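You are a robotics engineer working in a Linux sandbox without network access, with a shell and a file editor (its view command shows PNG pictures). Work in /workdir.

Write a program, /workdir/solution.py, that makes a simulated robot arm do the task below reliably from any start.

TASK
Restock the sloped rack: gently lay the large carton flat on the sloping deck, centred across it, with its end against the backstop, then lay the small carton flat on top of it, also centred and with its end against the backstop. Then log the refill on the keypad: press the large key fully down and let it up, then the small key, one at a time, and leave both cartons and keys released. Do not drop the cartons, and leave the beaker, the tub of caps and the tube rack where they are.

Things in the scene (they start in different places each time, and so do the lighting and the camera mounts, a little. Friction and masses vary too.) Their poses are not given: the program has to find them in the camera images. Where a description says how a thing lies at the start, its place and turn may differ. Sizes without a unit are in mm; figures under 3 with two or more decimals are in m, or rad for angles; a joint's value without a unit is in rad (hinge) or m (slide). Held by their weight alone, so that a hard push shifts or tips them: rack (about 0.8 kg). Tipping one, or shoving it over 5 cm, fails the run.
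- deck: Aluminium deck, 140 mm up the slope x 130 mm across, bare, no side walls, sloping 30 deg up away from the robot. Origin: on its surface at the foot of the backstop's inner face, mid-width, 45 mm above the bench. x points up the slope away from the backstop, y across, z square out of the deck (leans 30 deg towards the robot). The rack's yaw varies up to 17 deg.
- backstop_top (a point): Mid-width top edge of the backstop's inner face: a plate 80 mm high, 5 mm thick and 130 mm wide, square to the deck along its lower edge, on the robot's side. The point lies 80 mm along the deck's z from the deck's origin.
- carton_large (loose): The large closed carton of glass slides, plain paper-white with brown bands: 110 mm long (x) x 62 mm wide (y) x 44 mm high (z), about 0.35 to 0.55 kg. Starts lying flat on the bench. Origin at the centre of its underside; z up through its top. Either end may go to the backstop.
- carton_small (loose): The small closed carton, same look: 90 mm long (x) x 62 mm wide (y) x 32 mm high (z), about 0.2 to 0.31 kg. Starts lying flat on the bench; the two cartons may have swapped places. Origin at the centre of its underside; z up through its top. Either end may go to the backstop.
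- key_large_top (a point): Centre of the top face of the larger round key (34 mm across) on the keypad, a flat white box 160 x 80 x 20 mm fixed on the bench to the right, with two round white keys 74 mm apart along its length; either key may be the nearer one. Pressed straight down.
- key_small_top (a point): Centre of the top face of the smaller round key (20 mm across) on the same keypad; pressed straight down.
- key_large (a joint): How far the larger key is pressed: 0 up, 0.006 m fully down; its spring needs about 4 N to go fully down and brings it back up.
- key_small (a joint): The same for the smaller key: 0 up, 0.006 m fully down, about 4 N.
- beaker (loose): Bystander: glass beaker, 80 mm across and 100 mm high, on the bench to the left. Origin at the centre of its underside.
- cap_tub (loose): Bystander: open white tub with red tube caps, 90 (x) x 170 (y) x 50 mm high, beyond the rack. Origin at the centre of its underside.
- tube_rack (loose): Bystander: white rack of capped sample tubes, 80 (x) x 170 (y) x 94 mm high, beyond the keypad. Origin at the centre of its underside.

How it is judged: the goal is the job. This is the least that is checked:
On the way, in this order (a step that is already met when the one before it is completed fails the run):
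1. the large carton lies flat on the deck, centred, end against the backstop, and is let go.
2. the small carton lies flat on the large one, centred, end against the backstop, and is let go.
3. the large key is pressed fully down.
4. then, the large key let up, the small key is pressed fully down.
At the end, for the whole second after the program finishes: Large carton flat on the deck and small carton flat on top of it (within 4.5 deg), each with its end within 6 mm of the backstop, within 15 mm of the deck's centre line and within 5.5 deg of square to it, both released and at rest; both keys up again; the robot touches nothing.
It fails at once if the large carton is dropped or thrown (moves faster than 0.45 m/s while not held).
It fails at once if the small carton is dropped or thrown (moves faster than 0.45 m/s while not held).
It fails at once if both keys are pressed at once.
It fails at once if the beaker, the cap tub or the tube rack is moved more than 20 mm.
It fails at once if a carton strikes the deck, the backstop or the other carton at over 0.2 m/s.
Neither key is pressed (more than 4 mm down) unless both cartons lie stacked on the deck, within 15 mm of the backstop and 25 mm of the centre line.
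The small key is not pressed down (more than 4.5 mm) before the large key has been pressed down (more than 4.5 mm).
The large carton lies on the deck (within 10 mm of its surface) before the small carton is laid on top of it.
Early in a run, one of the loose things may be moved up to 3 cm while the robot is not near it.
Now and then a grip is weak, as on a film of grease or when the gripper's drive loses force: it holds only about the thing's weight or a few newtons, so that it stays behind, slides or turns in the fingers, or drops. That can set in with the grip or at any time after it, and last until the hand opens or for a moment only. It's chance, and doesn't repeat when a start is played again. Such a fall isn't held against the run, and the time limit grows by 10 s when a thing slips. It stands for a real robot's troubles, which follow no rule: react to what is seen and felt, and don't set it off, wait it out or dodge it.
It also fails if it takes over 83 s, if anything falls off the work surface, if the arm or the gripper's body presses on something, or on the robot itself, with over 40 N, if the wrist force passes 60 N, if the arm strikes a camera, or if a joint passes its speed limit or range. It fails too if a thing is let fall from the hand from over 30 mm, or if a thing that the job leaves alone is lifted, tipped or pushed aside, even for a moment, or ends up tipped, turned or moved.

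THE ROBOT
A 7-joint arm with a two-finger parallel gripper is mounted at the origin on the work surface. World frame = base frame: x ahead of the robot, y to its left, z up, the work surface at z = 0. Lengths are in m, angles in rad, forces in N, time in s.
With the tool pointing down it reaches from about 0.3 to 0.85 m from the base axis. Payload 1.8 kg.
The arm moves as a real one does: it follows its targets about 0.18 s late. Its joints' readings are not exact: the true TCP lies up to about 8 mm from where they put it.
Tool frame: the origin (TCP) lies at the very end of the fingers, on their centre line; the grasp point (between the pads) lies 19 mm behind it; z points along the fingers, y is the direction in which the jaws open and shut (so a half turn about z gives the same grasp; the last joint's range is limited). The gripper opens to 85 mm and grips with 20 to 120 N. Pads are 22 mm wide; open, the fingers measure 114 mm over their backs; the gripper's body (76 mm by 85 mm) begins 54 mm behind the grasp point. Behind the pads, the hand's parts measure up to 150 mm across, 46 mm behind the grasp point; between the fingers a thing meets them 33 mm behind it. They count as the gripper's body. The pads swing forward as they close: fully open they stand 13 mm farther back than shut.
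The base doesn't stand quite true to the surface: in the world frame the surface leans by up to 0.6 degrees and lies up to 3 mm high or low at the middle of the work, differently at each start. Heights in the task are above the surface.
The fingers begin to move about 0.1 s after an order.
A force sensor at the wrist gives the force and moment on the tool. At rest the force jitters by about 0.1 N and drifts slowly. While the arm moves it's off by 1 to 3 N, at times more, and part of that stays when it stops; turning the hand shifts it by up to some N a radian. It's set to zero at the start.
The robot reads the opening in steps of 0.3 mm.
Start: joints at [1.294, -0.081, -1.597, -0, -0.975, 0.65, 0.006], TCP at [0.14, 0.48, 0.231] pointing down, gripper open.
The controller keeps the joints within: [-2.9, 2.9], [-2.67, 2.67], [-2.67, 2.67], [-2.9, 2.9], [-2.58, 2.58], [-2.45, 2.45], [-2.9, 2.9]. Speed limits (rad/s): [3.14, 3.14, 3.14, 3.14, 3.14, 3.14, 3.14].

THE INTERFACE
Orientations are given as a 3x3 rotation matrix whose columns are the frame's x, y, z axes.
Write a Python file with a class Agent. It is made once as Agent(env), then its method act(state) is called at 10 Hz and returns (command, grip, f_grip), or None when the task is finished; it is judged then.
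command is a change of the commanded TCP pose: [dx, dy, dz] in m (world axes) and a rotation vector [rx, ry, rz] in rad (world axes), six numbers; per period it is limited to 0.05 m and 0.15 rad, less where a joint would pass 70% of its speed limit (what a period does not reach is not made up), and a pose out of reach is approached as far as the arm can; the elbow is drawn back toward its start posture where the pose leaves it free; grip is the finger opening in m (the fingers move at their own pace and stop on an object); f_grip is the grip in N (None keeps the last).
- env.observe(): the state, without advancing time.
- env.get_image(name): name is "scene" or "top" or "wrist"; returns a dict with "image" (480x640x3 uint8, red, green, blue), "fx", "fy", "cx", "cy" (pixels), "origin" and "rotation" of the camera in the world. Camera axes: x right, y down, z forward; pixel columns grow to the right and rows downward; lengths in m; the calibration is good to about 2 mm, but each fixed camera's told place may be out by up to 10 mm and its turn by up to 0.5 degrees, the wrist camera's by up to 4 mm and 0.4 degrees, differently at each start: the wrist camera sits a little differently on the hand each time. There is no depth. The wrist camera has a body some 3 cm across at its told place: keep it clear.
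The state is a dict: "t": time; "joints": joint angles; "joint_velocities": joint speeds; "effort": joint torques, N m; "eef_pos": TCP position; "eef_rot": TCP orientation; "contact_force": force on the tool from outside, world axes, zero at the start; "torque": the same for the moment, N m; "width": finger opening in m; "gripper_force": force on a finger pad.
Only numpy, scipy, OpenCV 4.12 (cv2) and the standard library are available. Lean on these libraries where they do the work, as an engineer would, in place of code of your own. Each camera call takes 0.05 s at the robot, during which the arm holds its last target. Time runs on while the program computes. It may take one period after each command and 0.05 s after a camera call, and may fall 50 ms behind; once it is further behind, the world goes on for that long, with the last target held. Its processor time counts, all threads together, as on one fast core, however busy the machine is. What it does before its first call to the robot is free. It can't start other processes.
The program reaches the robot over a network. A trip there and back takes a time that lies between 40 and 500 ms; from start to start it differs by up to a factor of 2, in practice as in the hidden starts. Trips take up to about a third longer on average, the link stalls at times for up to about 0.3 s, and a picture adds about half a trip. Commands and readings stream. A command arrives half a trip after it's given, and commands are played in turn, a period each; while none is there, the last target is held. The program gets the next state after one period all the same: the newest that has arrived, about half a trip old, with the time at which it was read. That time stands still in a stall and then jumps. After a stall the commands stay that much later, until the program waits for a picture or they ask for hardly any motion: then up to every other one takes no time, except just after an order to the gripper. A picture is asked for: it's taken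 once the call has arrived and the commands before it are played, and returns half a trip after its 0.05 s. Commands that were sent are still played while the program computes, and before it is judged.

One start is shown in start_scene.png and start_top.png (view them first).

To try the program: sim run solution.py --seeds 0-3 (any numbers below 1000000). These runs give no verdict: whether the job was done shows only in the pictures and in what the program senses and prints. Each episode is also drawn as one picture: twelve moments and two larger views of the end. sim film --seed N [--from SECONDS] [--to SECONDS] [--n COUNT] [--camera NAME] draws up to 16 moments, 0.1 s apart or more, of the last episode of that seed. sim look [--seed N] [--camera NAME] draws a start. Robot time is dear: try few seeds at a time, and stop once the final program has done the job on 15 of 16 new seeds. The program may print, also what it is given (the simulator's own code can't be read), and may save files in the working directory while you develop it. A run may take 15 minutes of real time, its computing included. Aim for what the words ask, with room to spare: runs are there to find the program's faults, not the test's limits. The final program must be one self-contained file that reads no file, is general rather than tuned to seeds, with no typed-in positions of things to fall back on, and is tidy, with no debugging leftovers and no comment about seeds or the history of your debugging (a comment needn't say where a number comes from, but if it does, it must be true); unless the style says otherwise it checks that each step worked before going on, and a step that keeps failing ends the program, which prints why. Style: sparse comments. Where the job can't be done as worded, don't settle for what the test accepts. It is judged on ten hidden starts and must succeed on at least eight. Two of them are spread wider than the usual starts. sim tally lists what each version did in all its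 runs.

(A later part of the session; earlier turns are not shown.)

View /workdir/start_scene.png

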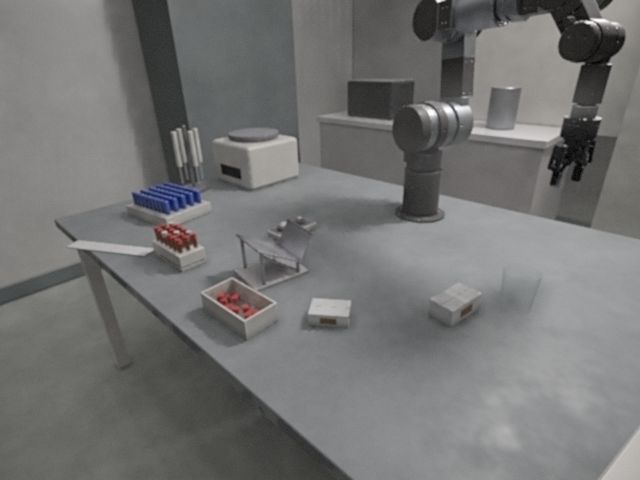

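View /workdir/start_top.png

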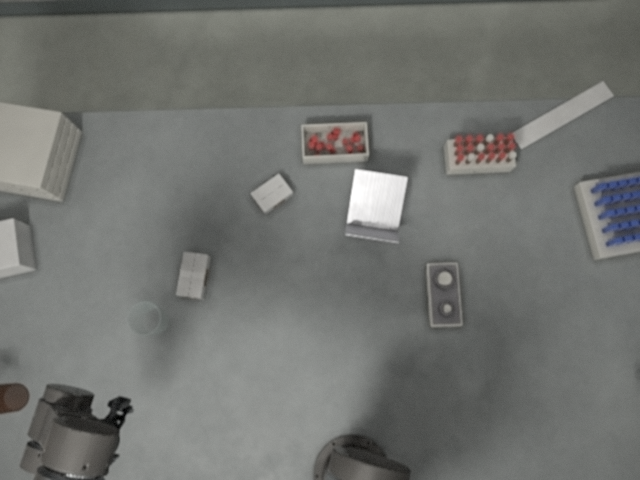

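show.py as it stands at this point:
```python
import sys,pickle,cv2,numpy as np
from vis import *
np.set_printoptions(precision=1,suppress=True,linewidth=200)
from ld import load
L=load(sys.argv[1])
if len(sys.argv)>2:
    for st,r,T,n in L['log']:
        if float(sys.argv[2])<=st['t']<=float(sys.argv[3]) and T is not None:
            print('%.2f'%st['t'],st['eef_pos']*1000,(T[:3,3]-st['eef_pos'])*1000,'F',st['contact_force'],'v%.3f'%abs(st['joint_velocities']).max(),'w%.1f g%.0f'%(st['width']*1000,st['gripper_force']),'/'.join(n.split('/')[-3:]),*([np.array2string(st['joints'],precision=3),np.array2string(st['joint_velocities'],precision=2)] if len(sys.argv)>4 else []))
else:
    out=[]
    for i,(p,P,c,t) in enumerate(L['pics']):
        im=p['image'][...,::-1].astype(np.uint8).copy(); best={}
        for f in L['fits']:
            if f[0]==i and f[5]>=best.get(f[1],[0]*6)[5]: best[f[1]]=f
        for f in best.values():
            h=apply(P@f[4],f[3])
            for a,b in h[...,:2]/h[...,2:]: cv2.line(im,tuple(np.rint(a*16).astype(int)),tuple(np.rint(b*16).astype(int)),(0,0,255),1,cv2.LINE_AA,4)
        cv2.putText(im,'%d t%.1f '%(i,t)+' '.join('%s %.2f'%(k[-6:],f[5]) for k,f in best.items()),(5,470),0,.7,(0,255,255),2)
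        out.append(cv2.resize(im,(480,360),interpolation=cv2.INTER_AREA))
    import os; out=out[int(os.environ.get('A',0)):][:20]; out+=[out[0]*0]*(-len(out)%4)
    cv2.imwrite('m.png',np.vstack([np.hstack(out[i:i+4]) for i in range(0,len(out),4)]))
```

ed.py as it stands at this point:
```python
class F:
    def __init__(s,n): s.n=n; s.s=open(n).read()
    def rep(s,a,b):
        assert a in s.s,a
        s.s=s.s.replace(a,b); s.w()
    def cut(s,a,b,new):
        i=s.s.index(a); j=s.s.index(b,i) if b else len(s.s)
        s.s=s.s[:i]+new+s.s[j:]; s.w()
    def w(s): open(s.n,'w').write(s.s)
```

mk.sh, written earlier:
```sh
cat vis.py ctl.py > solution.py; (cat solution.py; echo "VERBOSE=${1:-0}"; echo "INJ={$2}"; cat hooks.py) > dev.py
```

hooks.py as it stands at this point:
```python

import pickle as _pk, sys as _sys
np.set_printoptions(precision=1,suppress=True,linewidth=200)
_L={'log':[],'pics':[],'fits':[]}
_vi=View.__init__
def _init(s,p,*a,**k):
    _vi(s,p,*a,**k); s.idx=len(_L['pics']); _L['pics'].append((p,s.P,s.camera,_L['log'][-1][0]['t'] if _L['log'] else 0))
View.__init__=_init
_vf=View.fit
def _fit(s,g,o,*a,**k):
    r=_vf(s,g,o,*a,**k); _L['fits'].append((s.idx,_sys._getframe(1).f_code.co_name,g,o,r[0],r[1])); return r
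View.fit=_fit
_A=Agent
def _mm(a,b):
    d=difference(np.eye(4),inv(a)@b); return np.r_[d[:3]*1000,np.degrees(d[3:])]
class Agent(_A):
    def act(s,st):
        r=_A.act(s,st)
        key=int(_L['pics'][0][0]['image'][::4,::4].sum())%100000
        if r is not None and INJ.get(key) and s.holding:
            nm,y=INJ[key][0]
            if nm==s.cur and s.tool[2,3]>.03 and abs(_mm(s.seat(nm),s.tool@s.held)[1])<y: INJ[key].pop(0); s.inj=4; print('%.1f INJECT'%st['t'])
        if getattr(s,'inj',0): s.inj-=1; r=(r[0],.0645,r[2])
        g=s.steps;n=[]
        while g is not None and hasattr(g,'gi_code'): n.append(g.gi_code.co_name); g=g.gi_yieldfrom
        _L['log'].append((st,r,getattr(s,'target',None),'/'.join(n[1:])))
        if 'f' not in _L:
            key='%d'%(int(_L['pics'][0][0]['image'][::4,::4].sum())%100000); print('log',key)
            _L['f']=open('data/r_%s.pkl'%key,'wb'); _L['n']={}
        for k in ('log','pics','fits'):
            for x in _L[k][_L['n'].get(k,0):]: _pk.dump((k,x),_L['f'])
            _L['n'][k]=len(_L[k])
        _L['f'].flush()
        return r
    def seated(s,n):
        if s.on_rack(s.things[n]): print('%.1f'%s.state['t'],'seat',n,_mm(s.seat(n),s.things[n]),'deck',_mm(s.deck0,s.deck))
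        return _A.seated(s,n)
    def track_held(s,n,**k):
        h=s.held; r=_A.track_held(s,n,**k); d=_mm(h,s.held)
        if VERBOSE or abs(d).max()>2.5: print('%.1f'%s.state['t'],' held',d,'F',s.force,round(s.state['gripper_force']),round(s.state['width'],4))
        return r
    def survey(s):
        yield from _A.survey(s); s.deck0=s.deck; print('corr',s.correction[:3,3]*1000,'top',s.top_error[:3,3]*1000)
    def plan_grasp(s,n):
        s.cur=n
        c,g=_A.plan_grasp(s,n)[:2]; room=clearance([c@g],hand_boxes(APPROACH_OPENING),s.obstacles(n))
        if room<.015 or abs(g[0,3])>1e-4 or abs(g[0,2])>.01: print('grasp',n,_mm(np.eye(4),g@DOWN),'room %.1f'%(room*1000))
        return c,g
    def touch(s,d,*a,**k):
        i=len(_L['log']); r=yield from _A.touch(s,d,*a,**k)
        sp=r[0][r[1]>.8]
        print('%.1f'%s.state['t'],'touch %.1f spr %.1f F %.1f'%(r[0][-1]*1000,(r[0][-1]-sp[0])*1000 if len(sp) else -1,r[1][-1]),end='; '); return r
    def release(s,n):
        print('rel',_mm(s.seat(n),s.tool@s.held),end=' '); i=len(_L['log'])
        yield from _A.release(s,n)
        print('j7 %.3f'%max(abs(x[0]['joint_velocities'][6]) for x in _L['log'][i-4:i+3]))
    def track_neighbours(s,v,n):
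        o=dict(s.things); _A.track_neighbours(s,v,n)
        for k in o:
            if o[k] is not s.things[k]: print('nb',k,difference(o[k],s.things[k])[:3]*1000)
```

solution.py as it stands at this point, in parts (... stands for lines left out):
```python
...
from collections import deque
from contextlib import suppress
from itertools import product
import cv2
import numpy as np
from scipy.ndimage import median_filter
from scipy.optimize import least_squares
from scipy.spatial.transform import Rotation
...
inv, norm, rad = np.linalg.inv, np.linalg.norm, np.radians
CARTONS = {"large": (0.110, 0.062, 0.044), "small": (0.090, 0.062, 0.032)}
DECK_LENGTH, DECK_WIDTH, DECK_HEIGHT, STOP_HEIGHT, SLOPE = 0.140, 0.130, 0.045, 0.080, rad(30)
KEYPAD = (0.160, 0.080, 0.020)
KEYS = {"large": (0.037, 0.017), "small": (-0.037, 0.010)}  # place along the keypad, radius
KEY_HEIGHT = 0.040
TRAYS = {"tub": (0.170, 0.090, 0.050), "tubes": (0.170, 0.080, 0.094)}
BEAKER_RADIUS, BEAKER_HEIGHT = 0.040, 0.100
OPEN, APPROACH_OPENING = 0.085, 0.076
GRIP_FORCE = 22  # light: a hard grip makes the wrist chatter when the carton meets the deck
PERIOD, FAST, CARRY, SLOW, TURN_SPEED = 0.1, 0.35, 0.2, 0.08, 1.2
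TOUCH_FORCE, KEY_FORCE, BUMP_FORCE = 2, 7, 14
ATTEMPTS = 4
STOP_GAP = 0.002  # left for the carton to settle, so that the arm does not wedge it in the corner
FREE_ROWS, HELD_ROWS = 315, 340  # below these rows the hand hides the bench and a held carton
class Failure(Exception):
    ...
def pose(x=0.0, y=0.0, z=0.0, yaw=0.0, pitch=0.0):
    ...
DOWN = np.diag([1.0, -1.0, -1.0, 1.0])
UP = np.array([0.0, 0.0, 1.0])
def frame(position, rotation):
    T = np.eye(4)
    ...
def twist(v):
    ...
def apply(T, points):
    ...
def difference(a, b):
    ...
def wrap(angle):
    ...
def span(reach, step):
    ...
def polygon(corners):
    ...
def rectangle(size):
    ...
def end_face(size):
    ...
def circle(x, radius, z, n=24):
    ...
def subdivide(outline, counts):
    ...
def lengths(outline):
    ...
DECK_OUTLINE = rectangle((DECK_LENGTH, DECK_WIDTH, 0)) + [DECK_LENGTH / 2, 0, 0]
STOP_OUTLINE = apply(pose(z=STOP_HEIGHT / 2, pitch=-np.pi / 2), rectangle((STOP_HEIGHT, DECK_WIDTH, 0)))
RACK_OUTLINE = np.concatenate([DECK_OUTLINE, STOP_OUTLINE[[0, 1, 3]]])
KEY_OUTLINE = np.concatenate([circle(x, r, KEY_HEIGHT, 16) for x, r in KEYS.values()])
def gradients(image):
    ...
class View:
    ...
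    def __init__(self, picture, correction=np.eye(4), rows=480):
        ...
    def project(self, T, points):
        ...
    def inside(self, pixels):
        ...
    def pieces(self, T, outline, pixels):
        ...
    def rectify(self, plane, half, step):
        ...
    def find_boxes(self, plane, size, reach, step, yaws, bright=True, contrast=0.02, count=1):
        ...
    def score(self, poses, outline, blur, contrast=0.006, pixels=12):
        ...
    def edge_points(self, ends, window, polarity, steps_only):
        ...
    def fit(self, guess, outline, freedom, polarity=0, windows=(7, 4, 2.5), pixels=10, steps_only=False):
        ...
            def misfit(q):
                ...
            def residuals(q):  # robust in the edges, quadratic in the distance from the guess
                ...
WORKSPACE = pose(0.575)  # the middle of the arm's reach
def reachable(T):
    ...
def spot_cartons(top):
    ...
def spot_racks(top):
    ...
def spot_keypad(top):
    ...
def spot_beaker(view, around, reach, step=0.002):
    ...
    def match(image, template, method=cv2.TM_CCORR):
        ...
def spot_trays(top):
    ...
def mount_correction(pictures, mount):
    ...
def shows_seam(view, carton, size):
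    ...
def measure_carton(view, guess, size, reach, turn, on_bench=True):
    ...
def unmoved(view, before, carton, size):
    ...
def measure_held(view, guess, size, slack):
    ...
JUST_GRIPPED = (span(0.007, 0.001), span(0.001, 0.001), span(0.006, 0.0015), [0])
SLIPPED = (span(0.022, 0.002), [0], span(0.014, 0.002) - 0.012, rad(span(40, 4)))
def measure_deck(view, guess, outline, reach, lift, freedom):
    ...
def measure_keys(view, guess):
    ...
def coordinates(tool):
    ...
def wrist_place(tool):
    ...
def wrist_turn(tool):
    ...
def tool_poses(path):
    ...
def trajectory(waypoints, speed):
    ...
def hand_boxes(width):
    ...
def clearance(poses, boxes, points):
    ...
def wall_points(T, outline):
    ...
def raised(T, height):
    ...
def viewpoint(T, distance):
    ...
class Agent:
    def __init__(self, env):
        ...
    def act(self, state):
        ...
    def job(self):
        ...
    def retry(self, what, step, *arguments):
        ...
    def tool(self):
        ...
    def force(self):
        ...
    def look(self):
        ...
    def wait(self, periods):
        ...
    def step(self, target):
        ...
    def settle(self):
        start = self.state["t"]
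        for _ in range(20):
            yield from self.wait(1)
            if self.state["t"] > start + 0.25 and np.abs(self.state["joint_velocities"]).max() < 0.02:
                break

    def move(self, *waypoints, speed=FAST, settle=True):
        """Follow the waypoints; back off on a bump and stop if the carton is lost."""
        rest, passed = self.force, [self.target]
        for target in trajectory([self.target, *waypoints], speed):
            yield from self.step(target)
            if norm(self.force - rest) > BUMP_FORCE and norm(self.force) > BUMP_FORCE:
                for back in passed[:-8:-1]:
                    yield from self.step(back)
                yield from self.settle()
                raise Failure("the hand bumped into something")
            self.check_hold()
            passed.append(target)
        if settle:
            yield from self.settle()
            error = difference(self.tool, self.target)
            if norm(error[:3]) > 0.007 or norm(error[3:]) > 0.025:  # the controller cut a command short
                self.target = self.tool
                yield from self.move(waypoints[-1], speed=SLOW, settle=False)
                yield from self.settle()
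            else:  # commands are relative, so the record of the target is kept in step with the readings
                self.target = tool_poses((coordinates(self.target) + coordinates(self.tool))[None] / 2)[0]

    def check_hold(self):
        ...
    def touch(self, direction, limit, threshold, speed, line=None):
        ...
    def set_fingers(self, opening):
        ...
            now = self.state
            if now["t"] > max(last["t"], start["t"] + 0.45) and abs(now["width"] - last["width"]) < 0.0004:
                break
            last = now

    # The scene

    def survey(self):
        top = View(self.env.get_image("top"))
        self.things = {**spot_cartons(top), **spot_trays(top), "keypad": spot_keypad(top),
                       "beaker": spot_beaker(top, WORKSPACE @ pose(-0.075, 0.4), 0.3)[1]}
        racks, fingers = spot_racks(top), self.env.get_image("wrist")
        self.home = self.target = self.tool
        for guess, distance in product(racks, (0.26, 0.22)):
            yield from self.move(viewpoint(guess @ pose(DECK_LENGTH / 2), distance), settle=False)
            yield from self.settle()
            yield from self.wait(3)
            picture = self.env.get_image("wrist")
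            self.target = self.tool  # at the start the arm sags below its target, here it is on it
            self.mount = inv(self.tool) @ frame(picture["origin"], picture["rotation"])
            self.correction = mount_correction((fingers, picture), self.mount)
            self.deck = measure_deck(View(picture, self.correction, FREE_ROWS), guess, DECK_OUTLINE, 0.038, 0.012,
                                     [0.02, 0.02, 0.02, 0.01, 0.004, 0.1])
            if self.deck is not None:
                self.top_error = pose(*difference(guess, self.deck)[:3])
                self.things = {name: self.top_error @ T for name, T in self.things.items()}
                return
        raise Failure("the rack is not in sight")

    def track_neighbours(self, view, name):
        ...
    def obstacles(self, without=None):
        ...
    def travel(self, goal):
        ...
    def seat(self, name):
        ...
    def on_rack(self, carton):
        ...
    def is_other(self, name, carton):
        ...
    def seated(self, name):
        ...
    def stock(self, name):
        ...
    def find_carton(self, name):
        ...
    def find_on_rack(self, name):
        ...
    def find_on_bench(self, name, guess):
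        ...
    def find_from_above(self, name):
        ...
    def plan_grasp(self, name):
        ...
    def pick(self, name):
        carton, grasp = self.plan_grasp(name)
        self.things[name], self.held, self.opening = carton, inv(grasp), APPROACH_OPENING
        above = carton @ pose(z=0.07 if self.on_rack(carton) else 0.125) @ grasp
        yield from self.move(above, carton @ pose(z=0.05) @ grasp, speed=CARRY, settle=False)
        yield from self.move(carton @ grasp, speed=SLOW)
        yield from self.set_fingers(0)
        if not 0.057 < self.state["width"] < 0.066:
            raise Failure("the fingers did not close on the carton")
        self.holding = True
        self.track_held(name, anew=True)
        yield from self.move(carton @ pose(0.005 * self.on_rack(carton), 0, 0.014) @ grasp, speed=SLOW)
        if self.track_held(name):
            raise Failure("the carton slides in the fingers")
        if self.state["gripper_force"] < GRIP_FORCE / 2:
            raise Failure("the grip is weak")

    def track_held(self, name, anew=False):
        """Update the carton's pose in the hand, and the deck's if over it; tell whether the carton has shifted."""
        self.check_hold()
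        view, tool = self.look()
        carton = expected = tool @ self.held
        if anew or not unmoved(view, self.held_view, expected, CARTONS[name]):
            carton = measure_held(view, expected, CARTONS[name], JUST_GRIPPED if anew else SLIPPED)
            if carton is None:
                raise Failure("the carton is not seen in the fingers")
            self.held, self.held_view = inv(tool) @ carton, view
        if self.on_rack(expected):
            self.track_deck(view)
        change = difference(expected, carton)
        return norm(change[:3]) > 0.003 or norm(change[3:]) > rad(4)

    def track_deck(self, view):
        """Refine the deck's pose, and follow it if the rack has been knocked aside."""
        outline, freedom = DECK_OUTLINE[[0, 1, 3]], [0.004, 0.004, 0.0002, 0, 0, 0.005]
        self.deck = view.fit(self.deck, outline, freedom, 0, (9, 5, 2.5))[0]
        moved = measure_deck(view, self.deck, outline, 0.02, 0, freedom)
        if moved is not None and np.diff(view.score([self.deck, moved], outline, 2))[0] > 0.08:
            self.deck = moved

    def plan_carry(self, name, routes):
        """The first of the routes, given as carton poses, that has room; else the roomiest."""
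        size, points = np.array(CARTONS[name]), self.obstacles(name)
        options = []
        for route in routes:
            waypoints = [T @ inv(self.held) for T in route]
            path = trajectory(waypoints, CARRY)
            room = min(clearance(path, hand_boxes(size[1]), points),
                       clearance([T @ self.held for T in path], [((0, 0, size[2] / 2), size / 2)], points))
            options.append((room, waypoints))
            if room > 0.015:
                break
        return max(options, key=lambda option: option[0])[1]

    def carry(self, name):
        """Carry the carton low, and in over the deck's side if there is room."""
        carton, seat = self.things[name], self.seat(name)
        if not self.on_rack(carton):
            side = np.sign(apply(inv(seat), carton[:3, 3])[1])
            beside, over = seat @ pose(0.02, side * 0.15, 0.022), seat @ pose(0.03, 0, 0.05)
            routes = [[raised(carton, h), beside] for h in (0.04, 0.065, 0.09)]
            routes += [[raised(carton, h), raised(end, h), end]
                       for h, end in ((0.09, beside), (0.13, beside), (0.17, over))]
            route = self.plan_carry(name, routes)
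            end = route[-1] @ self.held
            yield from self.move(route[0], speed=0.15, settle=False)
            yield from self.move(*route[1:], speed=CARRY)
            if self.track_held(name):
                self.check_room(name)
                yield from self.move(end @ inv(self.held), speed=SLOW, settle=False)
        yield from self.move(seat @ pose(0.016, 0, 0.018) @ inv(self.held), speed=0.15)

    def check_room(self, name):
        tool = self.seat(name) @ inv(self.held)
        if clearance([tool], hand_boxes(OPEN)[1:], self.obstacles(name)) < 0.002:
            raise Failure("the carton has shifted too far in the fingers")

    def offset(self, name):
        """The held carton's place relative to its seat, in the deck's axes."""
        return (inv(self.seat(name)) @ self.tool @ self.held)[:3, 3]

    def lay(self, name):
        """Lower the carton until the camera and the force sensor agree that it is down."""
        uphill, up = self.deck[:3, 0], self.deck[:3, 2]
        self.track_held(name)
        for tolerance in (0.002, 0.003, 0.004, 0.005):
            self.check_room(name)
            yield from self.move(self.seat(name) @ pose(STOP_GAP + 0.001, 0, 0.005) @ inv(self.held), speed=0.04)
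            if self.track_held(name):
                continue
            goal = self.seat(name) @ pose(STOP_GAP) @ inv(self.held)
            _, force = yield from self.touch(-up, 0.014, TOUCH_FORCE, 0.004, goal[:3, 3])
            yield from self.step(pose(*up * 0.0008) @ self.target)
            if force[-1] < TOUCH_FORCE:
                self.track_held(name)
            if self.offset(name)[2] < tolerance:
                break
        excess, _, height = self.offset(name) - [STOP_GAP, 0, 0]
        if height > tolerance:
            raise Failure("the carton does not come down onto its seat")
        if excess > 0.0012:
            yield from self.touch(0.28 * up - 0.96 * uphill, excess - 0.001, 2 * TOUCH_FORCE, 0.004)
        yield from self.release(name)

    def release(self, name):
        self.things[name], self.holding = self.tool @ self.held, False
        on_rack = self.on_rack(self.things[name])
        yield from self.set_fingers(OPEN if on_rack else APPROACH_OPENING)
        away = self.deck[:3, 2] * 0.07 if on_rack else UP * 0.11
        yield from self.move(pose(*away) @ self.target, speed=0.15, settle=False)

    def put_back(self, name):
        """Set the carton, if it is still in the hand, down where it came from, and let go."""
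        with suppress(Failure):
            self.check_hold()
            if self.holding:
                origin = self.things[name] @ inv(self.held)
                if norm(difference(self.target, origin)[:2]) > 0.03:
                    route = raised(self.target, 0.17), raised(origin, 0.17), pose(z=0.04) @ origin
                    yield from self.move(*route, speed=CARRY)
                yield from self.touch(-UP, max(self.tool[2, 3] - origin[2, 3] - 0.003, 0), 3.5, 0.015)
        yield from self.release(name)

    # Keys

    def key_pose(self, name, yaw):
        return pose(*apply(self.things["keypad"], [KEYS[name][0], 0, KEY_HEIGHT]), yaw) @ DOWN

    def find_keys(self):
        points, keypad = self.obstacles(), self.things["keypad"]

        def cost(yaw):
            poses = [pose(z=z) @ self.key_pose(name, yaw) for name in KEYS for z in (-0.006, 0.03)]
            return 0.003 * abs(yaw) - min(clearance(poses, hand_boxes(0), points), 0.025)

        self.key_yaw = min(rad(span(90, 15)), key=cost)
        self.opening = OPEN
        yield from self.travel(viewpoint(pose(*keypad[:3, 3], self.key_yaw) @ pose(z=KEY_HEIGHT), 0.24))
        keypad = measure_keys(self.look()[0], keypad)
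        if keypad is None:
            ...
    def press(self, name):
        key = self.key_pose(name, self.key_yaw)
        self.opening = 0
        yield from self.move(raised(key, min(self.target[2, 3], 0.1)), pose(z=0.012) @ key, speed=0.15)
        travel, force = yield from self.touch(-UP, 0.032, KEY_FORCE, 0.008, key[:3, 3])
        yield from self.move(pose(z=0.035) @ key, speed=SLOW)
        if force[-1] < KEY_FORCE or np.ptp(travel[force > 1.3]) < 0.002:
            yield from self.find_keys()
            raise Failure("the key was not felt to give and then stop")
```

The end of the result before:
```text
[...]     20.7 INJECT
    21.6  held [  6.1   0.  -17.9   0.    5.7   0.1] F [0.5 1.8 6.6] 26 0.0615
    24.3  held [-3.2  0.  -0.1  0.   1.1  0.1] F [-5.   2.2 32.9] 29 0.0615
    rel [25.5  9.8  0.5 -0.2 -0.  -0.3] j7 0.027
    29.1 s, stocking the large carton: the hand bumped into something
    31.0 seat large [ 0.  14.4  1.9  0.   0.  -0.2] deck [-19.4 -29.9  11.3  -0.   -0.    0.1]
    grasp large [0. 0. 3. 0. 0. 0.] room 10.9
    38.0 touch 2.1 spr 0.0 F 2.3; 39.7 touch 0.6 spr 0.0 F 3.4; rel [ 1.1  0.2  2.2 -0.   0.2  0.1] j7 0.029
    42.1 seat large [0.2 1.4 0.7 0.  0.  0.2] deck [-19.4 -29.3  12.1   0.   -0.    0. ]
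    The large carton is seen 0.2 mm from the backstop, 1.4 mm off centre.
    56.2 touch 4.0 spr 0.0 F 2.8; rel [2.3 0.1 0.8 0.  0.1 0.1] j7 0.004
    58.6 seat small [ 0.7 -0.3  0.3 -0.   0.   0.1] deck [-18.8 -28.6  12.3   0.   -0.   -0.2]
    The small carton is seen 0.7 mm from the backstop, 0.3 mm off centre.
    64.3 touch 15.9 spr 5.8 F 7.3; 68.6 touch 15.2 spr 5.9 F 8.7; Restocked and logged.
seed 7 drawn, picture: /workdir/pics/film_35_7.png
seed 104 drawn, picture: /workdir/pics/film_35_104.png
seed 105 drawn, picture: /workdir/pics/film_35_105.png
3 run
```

```bash
cd /workdir; python3 show.py 65663 20.6 27.5; A=8 python3 show.py 65663; python3 show.py 65663 8.8 10.6
```

View /workdir/m.png

```text
20.64 [595.6 100.4  99.6] [ -1.7 -47.5  -1.6] F [-0.3 -2.1 -4.8] v0.472 w61.8 g26 carry/move/step
20.74 [595.7  86.6  99.2] [ -1.8 -47.5  -1.7] F [-0.3 -2.  -5.1] v0.485 w61.8 g26 carry/move/step
20.84 [595.6  72.8  98.6] [ -1.8 -47.3  -1.7] F [-0.  -1.7 -4.7] v0.500 w61.8 g26 carry/move/step
20.94 [596.4  59.2  98.6] [ -2.5 -43.9  -2.1] F [-0.2 -1.4 -0.8] v0.511 w64.2 g0 carry/move/step
21.04 [598.9  46.1 100.8] [ -5.1 -34.2  -4.5] F [0.3 0.5 0. ] v0.509 w64.5 g1 carry/move/step
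21.14 [599.5  33.3 100.9] [ -5.7 -21.4  -4.6] F [-0.7 -0.1  2.6] v0.465 w64.5 g1 move/settle/wait
21.24 [599.4  22.4 100.5] [ -5.6 -10.5  -4.2] F [-1.   0.8  2.6] v0.311 w64.5 g1 move/settle/wait
21.34 [599.3  16.6 100.4] [-5.5 -4.7 -4. ] F [-4.5  0.7  9.7] v0.117 w61.5 g22 move/settle/wait
21.44 [599.4  14.2 100.4] [-5.6 -2.3 -4.1] F [0.3 1.7 4.7] v0.062 w61.5 g26 move/settle/wait
21.54 [599.3  13.5 100.4] [-5.4 -1.7 -4.1] F [0.7 1.3 6.5] v0.020 w61.5 g26 move/settle/wait
21.64 [599.2  13.3 100.4] [-3.5 -1.1 -2.3] F [0.5 1.8 6.6] v0.010 w61.5 g26 lay/move/step
22.23 [599.1  13.  100.4] [-5.6 -2.2 -3.1] F [1.8 1.5 6.5] v0.003 w61.5 g26 lay/move/step
22.32 [599.   13.  100.4] [-8.6 -3.8 -4.1] F [2.3 1.1 6.2] v0.023 w61.5 g26 lay/move/step
22.43 [598.2  12.2 100.4] [-10.8  -4.7  -5.1] F [3.2 0.6 7.6] v0.077 w61.5 g26 lay/move/step
22.52 [596.9  11.2 100.5] [-12.6  -5.5  -6.2] F [3.4 1.2 8.8] v0.144 w61.5 g26 lay/move/step
22.62 [594.9   9.9 100.6] [-13.6  -5.8  -7.3] F [ 3.5  1.  10.2] v0.181 w61.5 g26 lay/move/step
22.67 [594.1   9.3 100.6] [-15.8  -6.9  -8.4] F [ 3.2  1.  10.6] v0.191 w61.5 g26 lay/move/step
22.67 [594.1   9.3 100.6] [-18.9  -8.6  -9.4] F [ 3.2  1.  10.6] v0.191 w61.5 g26 lay/move/step
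22.93 [589.    5.3 100.7] [-16.   -5.8 -10.3] F [ 2.6  1.  13.9] v0.116 w61.5 g27 lay/move/step
23.02 [588.    4.5 100.7] [-15.8  -5.5 -10.5] F [ 3.7  1.6 12.6] v0.108 w61.5 g27 lay/move/step
23.12 [586.7   3.4 100.8] [-14.5  -4.4 -10.5] F [ 4.2  2.1 13.2] v0.163 w61.5 g27 move/settle/wait
23.23 [584.9   1.8 100.8] [-12.6  -2.8 -10.6] F [ 4.1  1.8 15.1] v0.174 w61.5 g27 move/settle/wait
23.32 [583.1   0.5 100.9] [-10.9  -1.5 -10.6] F [ 4.   0.8 15.6] v0.126 w61.5 g27 move/settle/wait
23.43 [582.   -0.4 100.8] [ -9.8  -0.6 -10.6] F [ 3.5  1.2 16.6] v0.069 w61.5 g27 move/settle/wait
23.52 [581.6  -0.8 100.9] [ -9.3  -0.2 -10.6] F [ 3.5  1.1 16.9] v0.028 w61.5 g27 move/settle/wait
23.62 [581.4  -0.9 100.9] [-1.2 -0.  -1.3] F [ 2.6  1.3 17.5] v0.014 w61.5 g27 move/move/step
23.73 [581.4  -0.8 100.8] [-4.6 -0.1 -5.3] F [ 3.3  1.4 16.7] v0.008 w61.5 g27 move/move/step
23.82 [581.4  -0.8 100.8] [-8.1 -0.1 -9.3] F [ 2.5  1.5 17.4] v0.006 w61.5 g27 move/move/step
23.93 [581.4  -0.8 100.8] [ -9.2  -0.1 -10.6] F [ 1.   1.6 20.1] v0.005 w61.5 g28 move/move/step
24.02 [581.5  -0.8 100.8] [ -9.3  -0.1 -10.6] F [-1.2  1.7 23.9] v0.010 w61.5 g28 move/settle/wait
24.12 [581.5  -0.9 100.8] [ -9.3  -0.1 -10.5] F [-4.1  1.9 29.5] v0.006 w61.5 g29 move/settle/wait
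24.23 [581.5  -0.8 100.7] [ -9.3  -0.1 -10.5] F [-4.9  2.  32. ] v0.008 w61.5 g29 move/settle/wait
24.32 [581.5  -0.8 100.8] [-10.   -0.7 -10.4] F [-5.   2.2 32.9] v0.004 w61.5 g29 lay/move/step
24.88 [581.5  -0.8 100.7] [-12.   -2.6 -10.2] F [-4.7  2.3 33.6] v0.004 w61.5 g29 lay/move/step
24.98 [581.5  -0.8 100.7] [-14.7  -5.   -9.8] F [-5.3  2.8 34.8] v0.019 w61.5 g29 lay/move/step
25.08 [581.5  -0.9 100.6] [-17.5  -7.4  -9.3] F [ 0.3  5.2 31.2] v0.062 w61.5 g29 lay/move/step
25.18 [580.2  -2.5 100.6] [-19.   -8.2  -9. ] F [ 3.   3.1 28. ] v0.091 w61.5 g28 lay/move/step
25.28 [578.1  -4.9 100.7] [-19.6  -8.2  -8.7] F [ 3.8  3.  26.5] v0.121 w61.5 g28 lay/move/step
25.38 [575.1  -7.7 100.6] [-18.7  -7.2  -8.3] F [ 3.   2.5 26.7] v0.155 w61.5 g28 lay/move/step
25.48 [572.1 -10.4 100.7] [-16.3  -5.1  -8.3] F [ 4.   2.8 24.7] v0.141 w61.5 g28 lay/move/step
25.58 [569.  -13.  100.7] [-12.6  -1.9  -8.5] F [ 6.9  2.7 21.3] v0.119 w61.5 g28 lay/move/step
25.68 [566.6 -15.1 100.7] [-8.1  2.  -8.7] F [ 4.   2.1 24.6] v0.084 w61.5 g28 lay/move/step
25.78 [565.4 -16.2 100.8] [-4.1  5.5 -9.1] F [ 4.1  2.1 24.8] v0.025 w61.5 g28 lay/move/step
25.88 [565.3 -16.3 100.8] [-1.3  8.  -9.5] F [ 3.6  2.  25.3] v0.005 w61.5 g28 lay/move/step
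25.98 [565.3 -16.3 100.7] [ 1.4 10.4 -9.8] F [-10.3  -1.2  40.1] v0.126 w61.5 g30 lay/move/step
26.08 [567.1 -16.  100.6] [  2.3  12.6 -10. ] F [-10.5  -5.1  40.9] v0.140 w61.5 g31 lay/move/step
26.18 [570.1 -14.5 100.6] [  1.5  12.9 -10.2] F [-8.8 -6.7 39.1] v0.141 w61.5 g30 lay/move/step
26.28 [573.2 -12.4 100.5] [ -1.6  10.8 -10.2] F [-8.4 -7.4 39.9] v0.136 w61.5 g30 move/settle/wait
26.38 [576.2 -10.1 100.4] [ -4.6   8.5 -10.1] F [-8.2 -7.6 39.6] v0.117 w61.5 g30 move/settle/wait
26.48 [578.5  -8.2 100.4] [ -6.9   6.6 -10.1] F [-7.4 -7.1 39.7] v0.066 w61.5 g30 move/settle/wait
26.58 [579.5  -7.4 100.4] [ -7.9   5.8 -10.1] F [-7.9 -7.7 40. ] v0.027 w61.5 g30 move/settle/wait
26.68 [579.7  -7.1 100.4] [-8.2  5.5 -9. ] F [-7.9 -7.7 40.1] v0.011 w61.5 g30 put_back/move/step
26.78 [579.8  -7.1 100.3] [-8.3  5.5 -4.6] F [-8.1 -7.9 40.1] v0.006 w61.5 g30 put_back/move/step
26.88 [579.8  -7.1 100.4] [-8.3  5.5  5. ] F [-7.2 -7.9 39.2] v0.005 w61.5 g30 put_back/move/step
26.98 [579.8  -7.  100.3] [-8.2  5.4 19.9] F [-3.5 -7.1 35.1] v0.030 w61.5 g30 put_back/move/step
27.08 [578.8  -6.4 100.4] [-7.3  4.9  5. ] F [ 7.4 -4.7 19.9] v0.130 w61.5 g28 put_back/move/step
27.18 [571.1  -5.3 100.1] [ 0.5  3.7 -4.4] F [ 5.9 -2.1  9.2] v0.252 w61.5 g27 put_back/move/step
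27.28 [562.8  -4.8  99.8] [ 8.7  3.2 -8.5] F [-0.5 -1.8  5.5] v0.024 w61.5 g27 put_back/move/step
27.38 [563.3  -4.8  99.8] [ 8.3  3.2 -9.5] F [-8.3 -1.6 16.7] v0.059 w61.5 g28 put_back/move/step
27.48 [569.1  -5.   99.9] [ 2.4  3.4 -9.5] F [-7.  -1.7 24.3] v0.137 w61.5 g29 move/settle/wait
8.88 [632.3 168.8  -1.4] [-1.1 -0.2  6.1] F [ 1.1 -1.1  2.6] v0.004 w61.8 g27 pick/move/step
8.98 [632.3 168.8  -1.4] [-1.2 -0.2 11. ] F [ 1.4 -0.9  2.2] v0.012 w61.8 g27 pick/move/step
9.08 [632.3 168.8  -1.4] [-1.2 -0.3 12.7] F [ 3.4 -0.5  1.2] v0.014 w61.8 g27 pick/move/step
9.18 [629.9 168.2  -1.3] [ 1.2  0.3 12.6] F [ 2.2 -0.6 -2.7] v0.073 w61.8 g26 move/settle/wait
9.28 [626.4 167.3   1.7] [4.7 1.3 9.6] F [ 0.4 -1.1 -2.6] v0.067 w61.8 g24 move/settle/wait
9.38 [627.7 167.8   6.2] [3.4 0.7 5.1] F [ 1.2 -0.3 -2.2] v0.046 w61.5 g24 move/settle/wait
9.48 [629.3 168.1   9. ] [1.1 0.3 4.1] F [ 0.8 -0.2 -2.4] v0.018 w61.5 g24 carry/move/step
9.73 [630.4 168.4  10.8] [ 0.6  0.3 11.1] F [ 0.4 -0.4 -2. ] v0.006 w61.5 g24 carry/move/step
9.83 [630.7 168.6  11.4] [ 1.1  0.6 22.3] F [ 0.9 -0.3 -2.4] v0.011 w61.5 g24 carry/move/step
9.93 [630.9 168.6  14. ] [ 1.7  0.8 28.5] F [ 0.9 -0.6 -3.2] v0.053 w61.5 g24 carry/move/step
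10.03 [631.3 168.7  21. ] [ 1.5  0.8 24.4] F [ 1.4  0.2 -3.1] v0.100 w61.2 g24 carry/move/step
10.13 [633.  169.2  31.6] [-0.7  0.2 14.3] F [ 0.  -0.5 -1.8] v0.113 w60.6 g24 carry/move/step
10.23 [635.5 170.1  41.6] [-3.2 -0.6  4.2] F [0.8 0.3 0.8] v0.079 w49.2 g0 release/set_fingers/wait
10.33 [636.1 170.1  46.6] [-3.8 -0.6 -0.7] F [ 1.3 -0.8  0.6] v0.042 w33.6 g0 release/set_fingers/wait
10.43 [635.2 169.9  48. ] [-2.9 -0.4 -2.1] F [ 0.9 -0.5 -0.4] v0.029 w26.4 g0 release/set_fingers/wait
10.53 [636.2 170.1  49.7] [-3.8 -0.6 -3.8] F [ 1.1 -0.8  0.5] v0.008 w41.1 g0 release/set_fingers/wait
```

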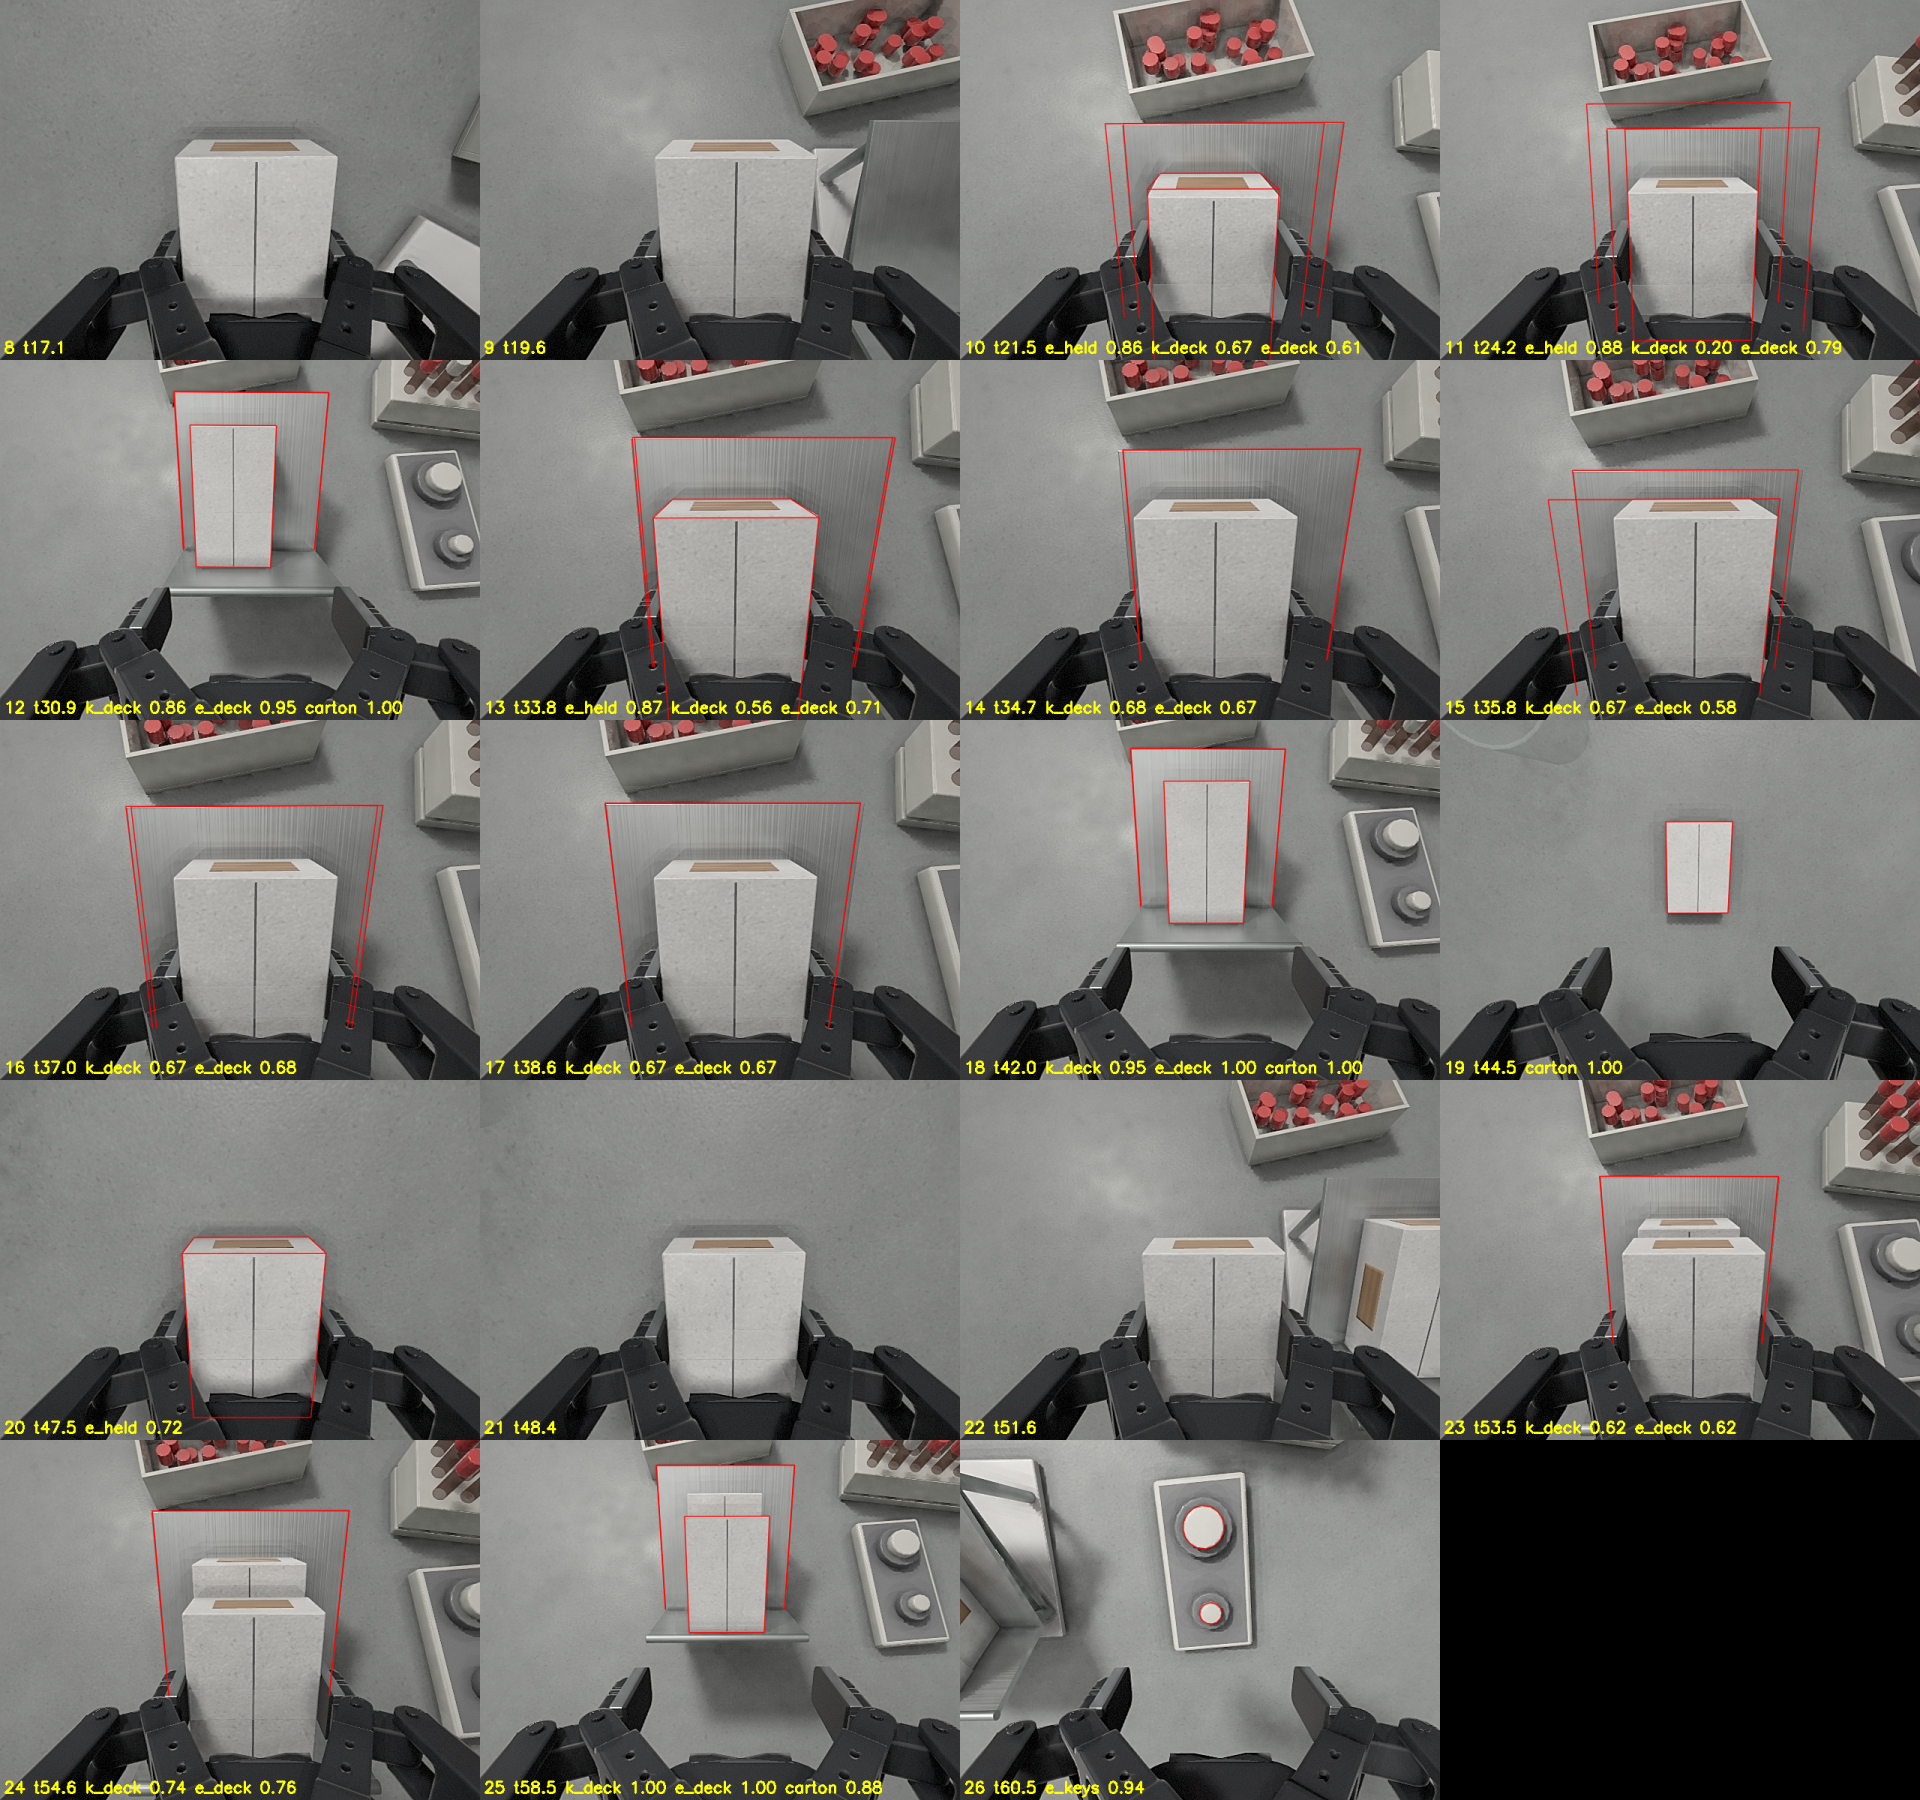

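```bash
cd /workdir; python3 - <<'E'
from ed import F
c=F('ctl.py');v=F('vis.py')
v.rep("2, 7, 14","2, 7, 11")
c.rep("speed=FAST, settle=True):","speed=FAST, settle=True, bump=BUMP_FORCE):")
c.rep("if norm(self.force - rest) > BUMP_FORCE and norm(self.force) > BUMP_FORCE:","if norm(self.force - rest) > bump:")
c.rep("""            if norm(error[:3]) > 0.007""","""            if norm(self.force - rest) > bump:
                raise Failure("the hand is blocked")
            if norm(error[:3]) > 0.007""")
c.rep("speed=SLOW, settle=False)\n                yield from self.settle()","speed=SLOW, settle=False, bump=bump)\n                yield from self.settle()")
c.cut("        yield from self.move(carton @ pose(0.005 *","    def track_held",'''        lifted = carton @ pose(0.005 * self.on_rack(carton), 0, 0.014)
        yield from self.move(lifted @ grasp, speed=SLOW, bump=2 * BUMP_FORCE)
        self.check_grip(name)

    def check_grip(self, name):
        if self.track_held(name):
            raise Failure("the carton slides in the fingers")
        if self.state["gripper_force"] < GRIP_FORCE / 2:
            raise Failure("the grip is weak")
        self.load = np.mean(self.forces, axis=0)

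''')
c.rep("        self.things[name], self.held, self.opening = carton, inv(grasp), APPROACH_OPENING\n","        self.things[name], self.held, self.route = carton, inv(grasp), []\n        self.opening = APPROACH_OPENING\n")
c.rep("""            waypoints = [T @ inv(self.held) for T in route]
            path = trajectory(waypoints, CARRY)""","""            path = trajectory(self.waypoints(route), CARRY)""")
c.rep("options.append((room, waypoints))","options.append((room, route))")
c.rep("    def plan_carry","""    def waypoints(self, route):
        return [carton @ inv(self.held) for carton in route]

    def plan_carry""")
c.cut("            route = self.plan_carry","    def check_room",'''            self.route = self.plan_carry(name, routes)
            yield from self.move(*self.waypoints(self.route[:1]), speed=0.15, settle=False)
            yield from self.move(*self.waypoints(self.route[1:]), speed=CARRY)
            self.check_grip(name)
        yield from self.move(pose(z=0.022) @ seat @ pose(STOP_GAP) @ inv(self.held), speed=0.15)

''')
c.rep("""        self.track_held(name)
        for tolerance""","""        self.track_hanging(name)
        for tolerance""")
c.rep("""            yield from self.move(self.seat(name) @ pose(STOP_GAP + 0.001, 0, 0.005) @ inv(self.held), speed=0.04)
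            if self.track_held(name):""","""            near = self.seat(name) @ pose(STOP_GAP + 0.001, 0, 0.005)
            yield from self.move(near @ inv(self.held), speed=0.04, bump=3 * TOUCH_FORCE)
            if self.track_hanging(name):""")
c.rep("    def offset(self",'''    def track_hanging(self, name):
        shifted = self.track_held(name)
        if shifted and (self.force - self.load) @ UP > 1.5:
            raise Failure("the carton slid down onto the rack")
        return shifted

    def offset(self''')
c.cut("    def put_back","    # Keys",'''    def put_back(self, name):
        """Set a carton that is still in the hand down, on the rack if over it, else where it came from."""
        with suppress(Failure):
            self.check_hold()
            if self.holding:
                _, side, height = self.offset(name)
                if self.route and not (self.on_rack(self.tool @ self.held) and abs(side) < 0.03):
                    yield from self.move(*self.waypoints(self.route[::-1]), speed=CARRY)
                    height = (self.tool @ self.held)[2, 3] - self.things[name][2, 3]
                elif self.on_rack(self.tool @ self.held):
                    height = height / np.cos(SLOPE) + 0.006
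                else:
                    height = (self.tool @ self.held)[2, 3] - self.things[name][2, 3]
                yield from self.set_down(height)
        yield from self.release(name)

    def set_down(self, height):
        if height > 0.02:
            _, force = yield from self.touch(-UP, height - 0.018, 2 * TOUCH_FORCE, 0.02)
            if force[-1] > 2 * TOUCH_FORCE:
                return
        yield from self.touch(-UP, np.clip(height, 0, 0.02), TOUCH_FORCE, 0.008)

''')
c.cut("                _, side, height = self.offset(name)\n                if self.route","        yield from self.release(name)\n\n    def set_down",'''                over_rack = self.on_rack(self.tool @ self.held) and (not self.route or abs(self.offset(name)[1]) < 0.03)
                if over_rack:
                    yield from self.set_down(self.offset(name)[2] / np.cos(SLOPE) + 0.006)
                else:
                    if self.route:
                        yield from self.move(*self.waypoints(self.route[::-1]), speed=CARRY)
                    yield from self.set_down(difference(self.things[name], self.tool @ self.held)[2])
''')
c.rep("pose(z=0.035) @ key, speed=SLOW)","pose(z=0.035) @ key, speed=SLOW, bump=np.inf)")
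h=F('hooks.py')
h.rep("nm,y=INJ[key][0]","nm,y,n_=INJ[key][0]"); h.rep("s.inj=4;","s.inj=n_;s.fake=n_==0;")
h.rep("        return r\n    def survey","        if getattr(s,'fake',0): s.fake=0; return True\n        return r\n    def survey")
E
sh mk.sh 0 "7183:[('large',170,0)],70209:[('small',70,4)],65663:[('large',85,4)]"; awk 'length>120{print FILENAME": "FNR}' solution.py; sim run dev.py --seeds 7,104,105
```

```text
seed 7: ran (75.28 s, 1.15 s of it while the program computed)
  peaks (forces smoothed over 0.04 s; joint_speed as a share of its limit): {'wrist_N': 16.48, 'joint_speed': 0.45}
  printed:
    log 7183
    corr [ 1.3 -1.8  0.4] top [ 2.9  1.5 -6. ]
    13.3 INJECT
    18.1 touch 26.7 spr -1.0 F -0.2; 20.0 touch 17.3 spr 0.0 F 4.3; rel [-104.4  445.7  -27.1   20.1   25.5   77. ] j7 0.008
    21.5 s, stocking the large carton: the carton slides in the fingers
    26.6  held [ -2.5   0.  -10.4  -0.    1.6   0.1] F [-0.3 -0.6 -2.8] 25 0.0615
    27.7 touch -1.6 spr 0.0 F 3.4; rel [-103.9  443.3  -24.7   19.1   26.8   77.5] j7 0.011
    29.2 s, stocking the large carton: the carton slides in the fingers
    42.1 touch 5.2 spr 0.0 F 2.4; rel [ 1.3 -0.2 -0.4 -0.   0.1  0. ] j7 0.006
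    44.7 seat large [ 0.5  0.2 -1.5  0.   0.   0.2] deck [ 0.3  0.1 -0.  -0.  -0.   0. ]
    The large carton is seen 0.5 mm from the backstop, 0.2 mm off centre.
    60.2 touch 6.1 spr 0.0 F 6.6; rel [ 2.  -0.1 -1.1  0.   0.1  0. ] j7 0.018
    62.5 seat small [ 1.   0.2 -2.   0.  -0.   0.1] deck [ 1.   0.2 -0.  -0.  -0.   0.1]
    The small carton is seen 1.0 mm from the backstop, 0.2 mm off centre.
    68.4 touch 15.0 spr 6.1 F 10.6; 72.9 touch 15.2 spr 6.1 F 9.9; Restocked and logged.
seed 104: ran (59.26 s, 1.41 s of it while the program computed)
  peaks (forces smoothed over 0.04 s; joint_speed as a share of its limit): {'wrist_N': 12.96, 'joint_speed': 0.42}
  printed:
    log 70209
    corr [ 1.4 -3.6 -0.4] top [  5.6 -26.1  -7.2]
    17.2 touch 5.6 spr 0.0 F 3.7; rel [ 2.   1.1 -0.5  0.1 -0.   0.1] j7 0.010
    19.5 seat large [ 0.8  0.4 -1.1 -0.   0.  -0. ] deck [ 0.5  0.4 -0.3  0.   0.  -0.3]
    The large carton is seen 0.8 mm from the backstop, 0.4 mm off centre.
    26.0  held [-0.2 -0.  -3.5 -0.   0.9 -0. ] F [-1.1 -0.6 -2.2] 26 0.0615
    27.7 touch 7.0 spr -1.0 F -0.4; rel [-96.2 398.2 -63.9 -16.6  27.5 -65.3] j7 0.019
    29.2 s, stocking the small carton: the carton slides in the fingers
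    38.1  held [ 3.6 -0.  -1.   0.   0.  -0.2] F [-0.7  0.2  3.6] 26 0.0615
    43.1 INJECT
    43.9  held [-26.2   0.  -11.5   0.   19.1   0.1] F [-2.3  2.7  6. ] 23 0.0609
    44.5 touch -0.0 spr 0.0 F 3.1; rel [-9.6  1.6  8.5  0.2 18.6  0.2] j7 0.210
    45.7 s, stocking the small carton: the carton slid down onto the rack
    46.7 seat small [ 1.   2.3 -1.1  0.   0.   0. ] deck [ 0.6  0.2 -0.4  0.   0.  -0.2]
    The small carton is seen 1.0 mm from the backstop, 2.3 mm off centre.
    52.3 touch 14.9 spr 14.7 F 8.6; 56.8 touch 16.0 spr 6.0 F 9.2; Restocked and logged.
seed 105: ran (73.83 s, 1.85 s of it while the program computed)
  peaks (forces smoothed over 0.04 s; joint_speed as a share of its limit): {'wrist_N': 16.9, 'joint_speed': 0.43}
  printed:
    log 65663
    corr [-3.2 -0.8  0.2] top [ -5.8 -13.   -4.4]
    8.6  held [-1.6 -0.1 -2.6  0.   0.1  0.1] F [ 1.4 -1.   1.7] 27 0.0618
    13.0 INJECT
    14.2 touch 0.0 spr 0.0 F 4.0; rel [22.4  1.4 21.3  0.1 -1.2  0.2] j7 0.024
    15.4 s, stocking the large carton: the hand is blocked
    16.5 seat large [ 0.6 10.9 -0.6  0.   0.  -0.2] deck [ 0.4 -9.1  1.1 -0.   0.   0.4]
    grasp large [0. 0. 3. 0. 0. 0.] room 8.5
    20.5  held [ -4.5   0.  -12.9  -0.   -0.1  -0. ] F [ 1.  -0.4 -1.6] 24 0.0615
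    21.6 touch -0.6 spr 0.0 F 3.7; rel [-0.5 11.2 -0.6 -0.  -0.2  0. ] j7 0.004
    22.7 s, stocking the large carton: the carton slides in the fingers
    24.1 seat large [ 0.5 11.1 -0.9  0.   0.   0.1] deck [ 0.7 -8.7  1.3 -0.  -0.   0.4]
    grasp large [0. 0. 3. 0. 0. 0.] room 8.2
    32.3 touch 6.0 spr 0.0 F 3.0; rel [ 2.   0.3 -0.8  0.  -0.1 -0. ] j7 0.007
    34.7 seat large [ 0.5  0.2 -1.2  0.   0.   0.1] deck [-0.4 -8.5  1.8 -0.  -0.   0.3]
    The large carton is seen 0.5 mm from the backstop, 0.2 mm off centre.
    rel [ 21.5 151.7  23.2   0.1  -0.2   0.1] j7 0.158
    45.8 s, stocking the small carton: the carton slipped out of the fingers
    grasp small [-4.9  0.   6.8  0.  15.   0. ] room 10.5
    58.6 touch 6.9 spr 0.0 F 3.9; rel [ 1.9 -0.1 -1.5  0.  -0.   0.1] j7 0.008
    61.2 seat small [ 1.1  0.3 -1.3  0.   0.   0.2] deck [-0.2 -8.3  1.7 -0.  -0.   0.2]
    The small carton is seen 1.1 mm from the backstop, 0.3 mm off centre.
    67.1 touch 16.1 spr 5.9 F 9.7; 71.5 touch 15.5 spr 6.0 F 10.9; Restocked and logged.
seed 7 drawn, picture: /workdir/pics/film_38_7.png
seed 104 drawn, picture: /workdir/pics/film_38_104.png
seed 105 drawn, picture: /workdir/pics/film_38_105.png
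3 run
```

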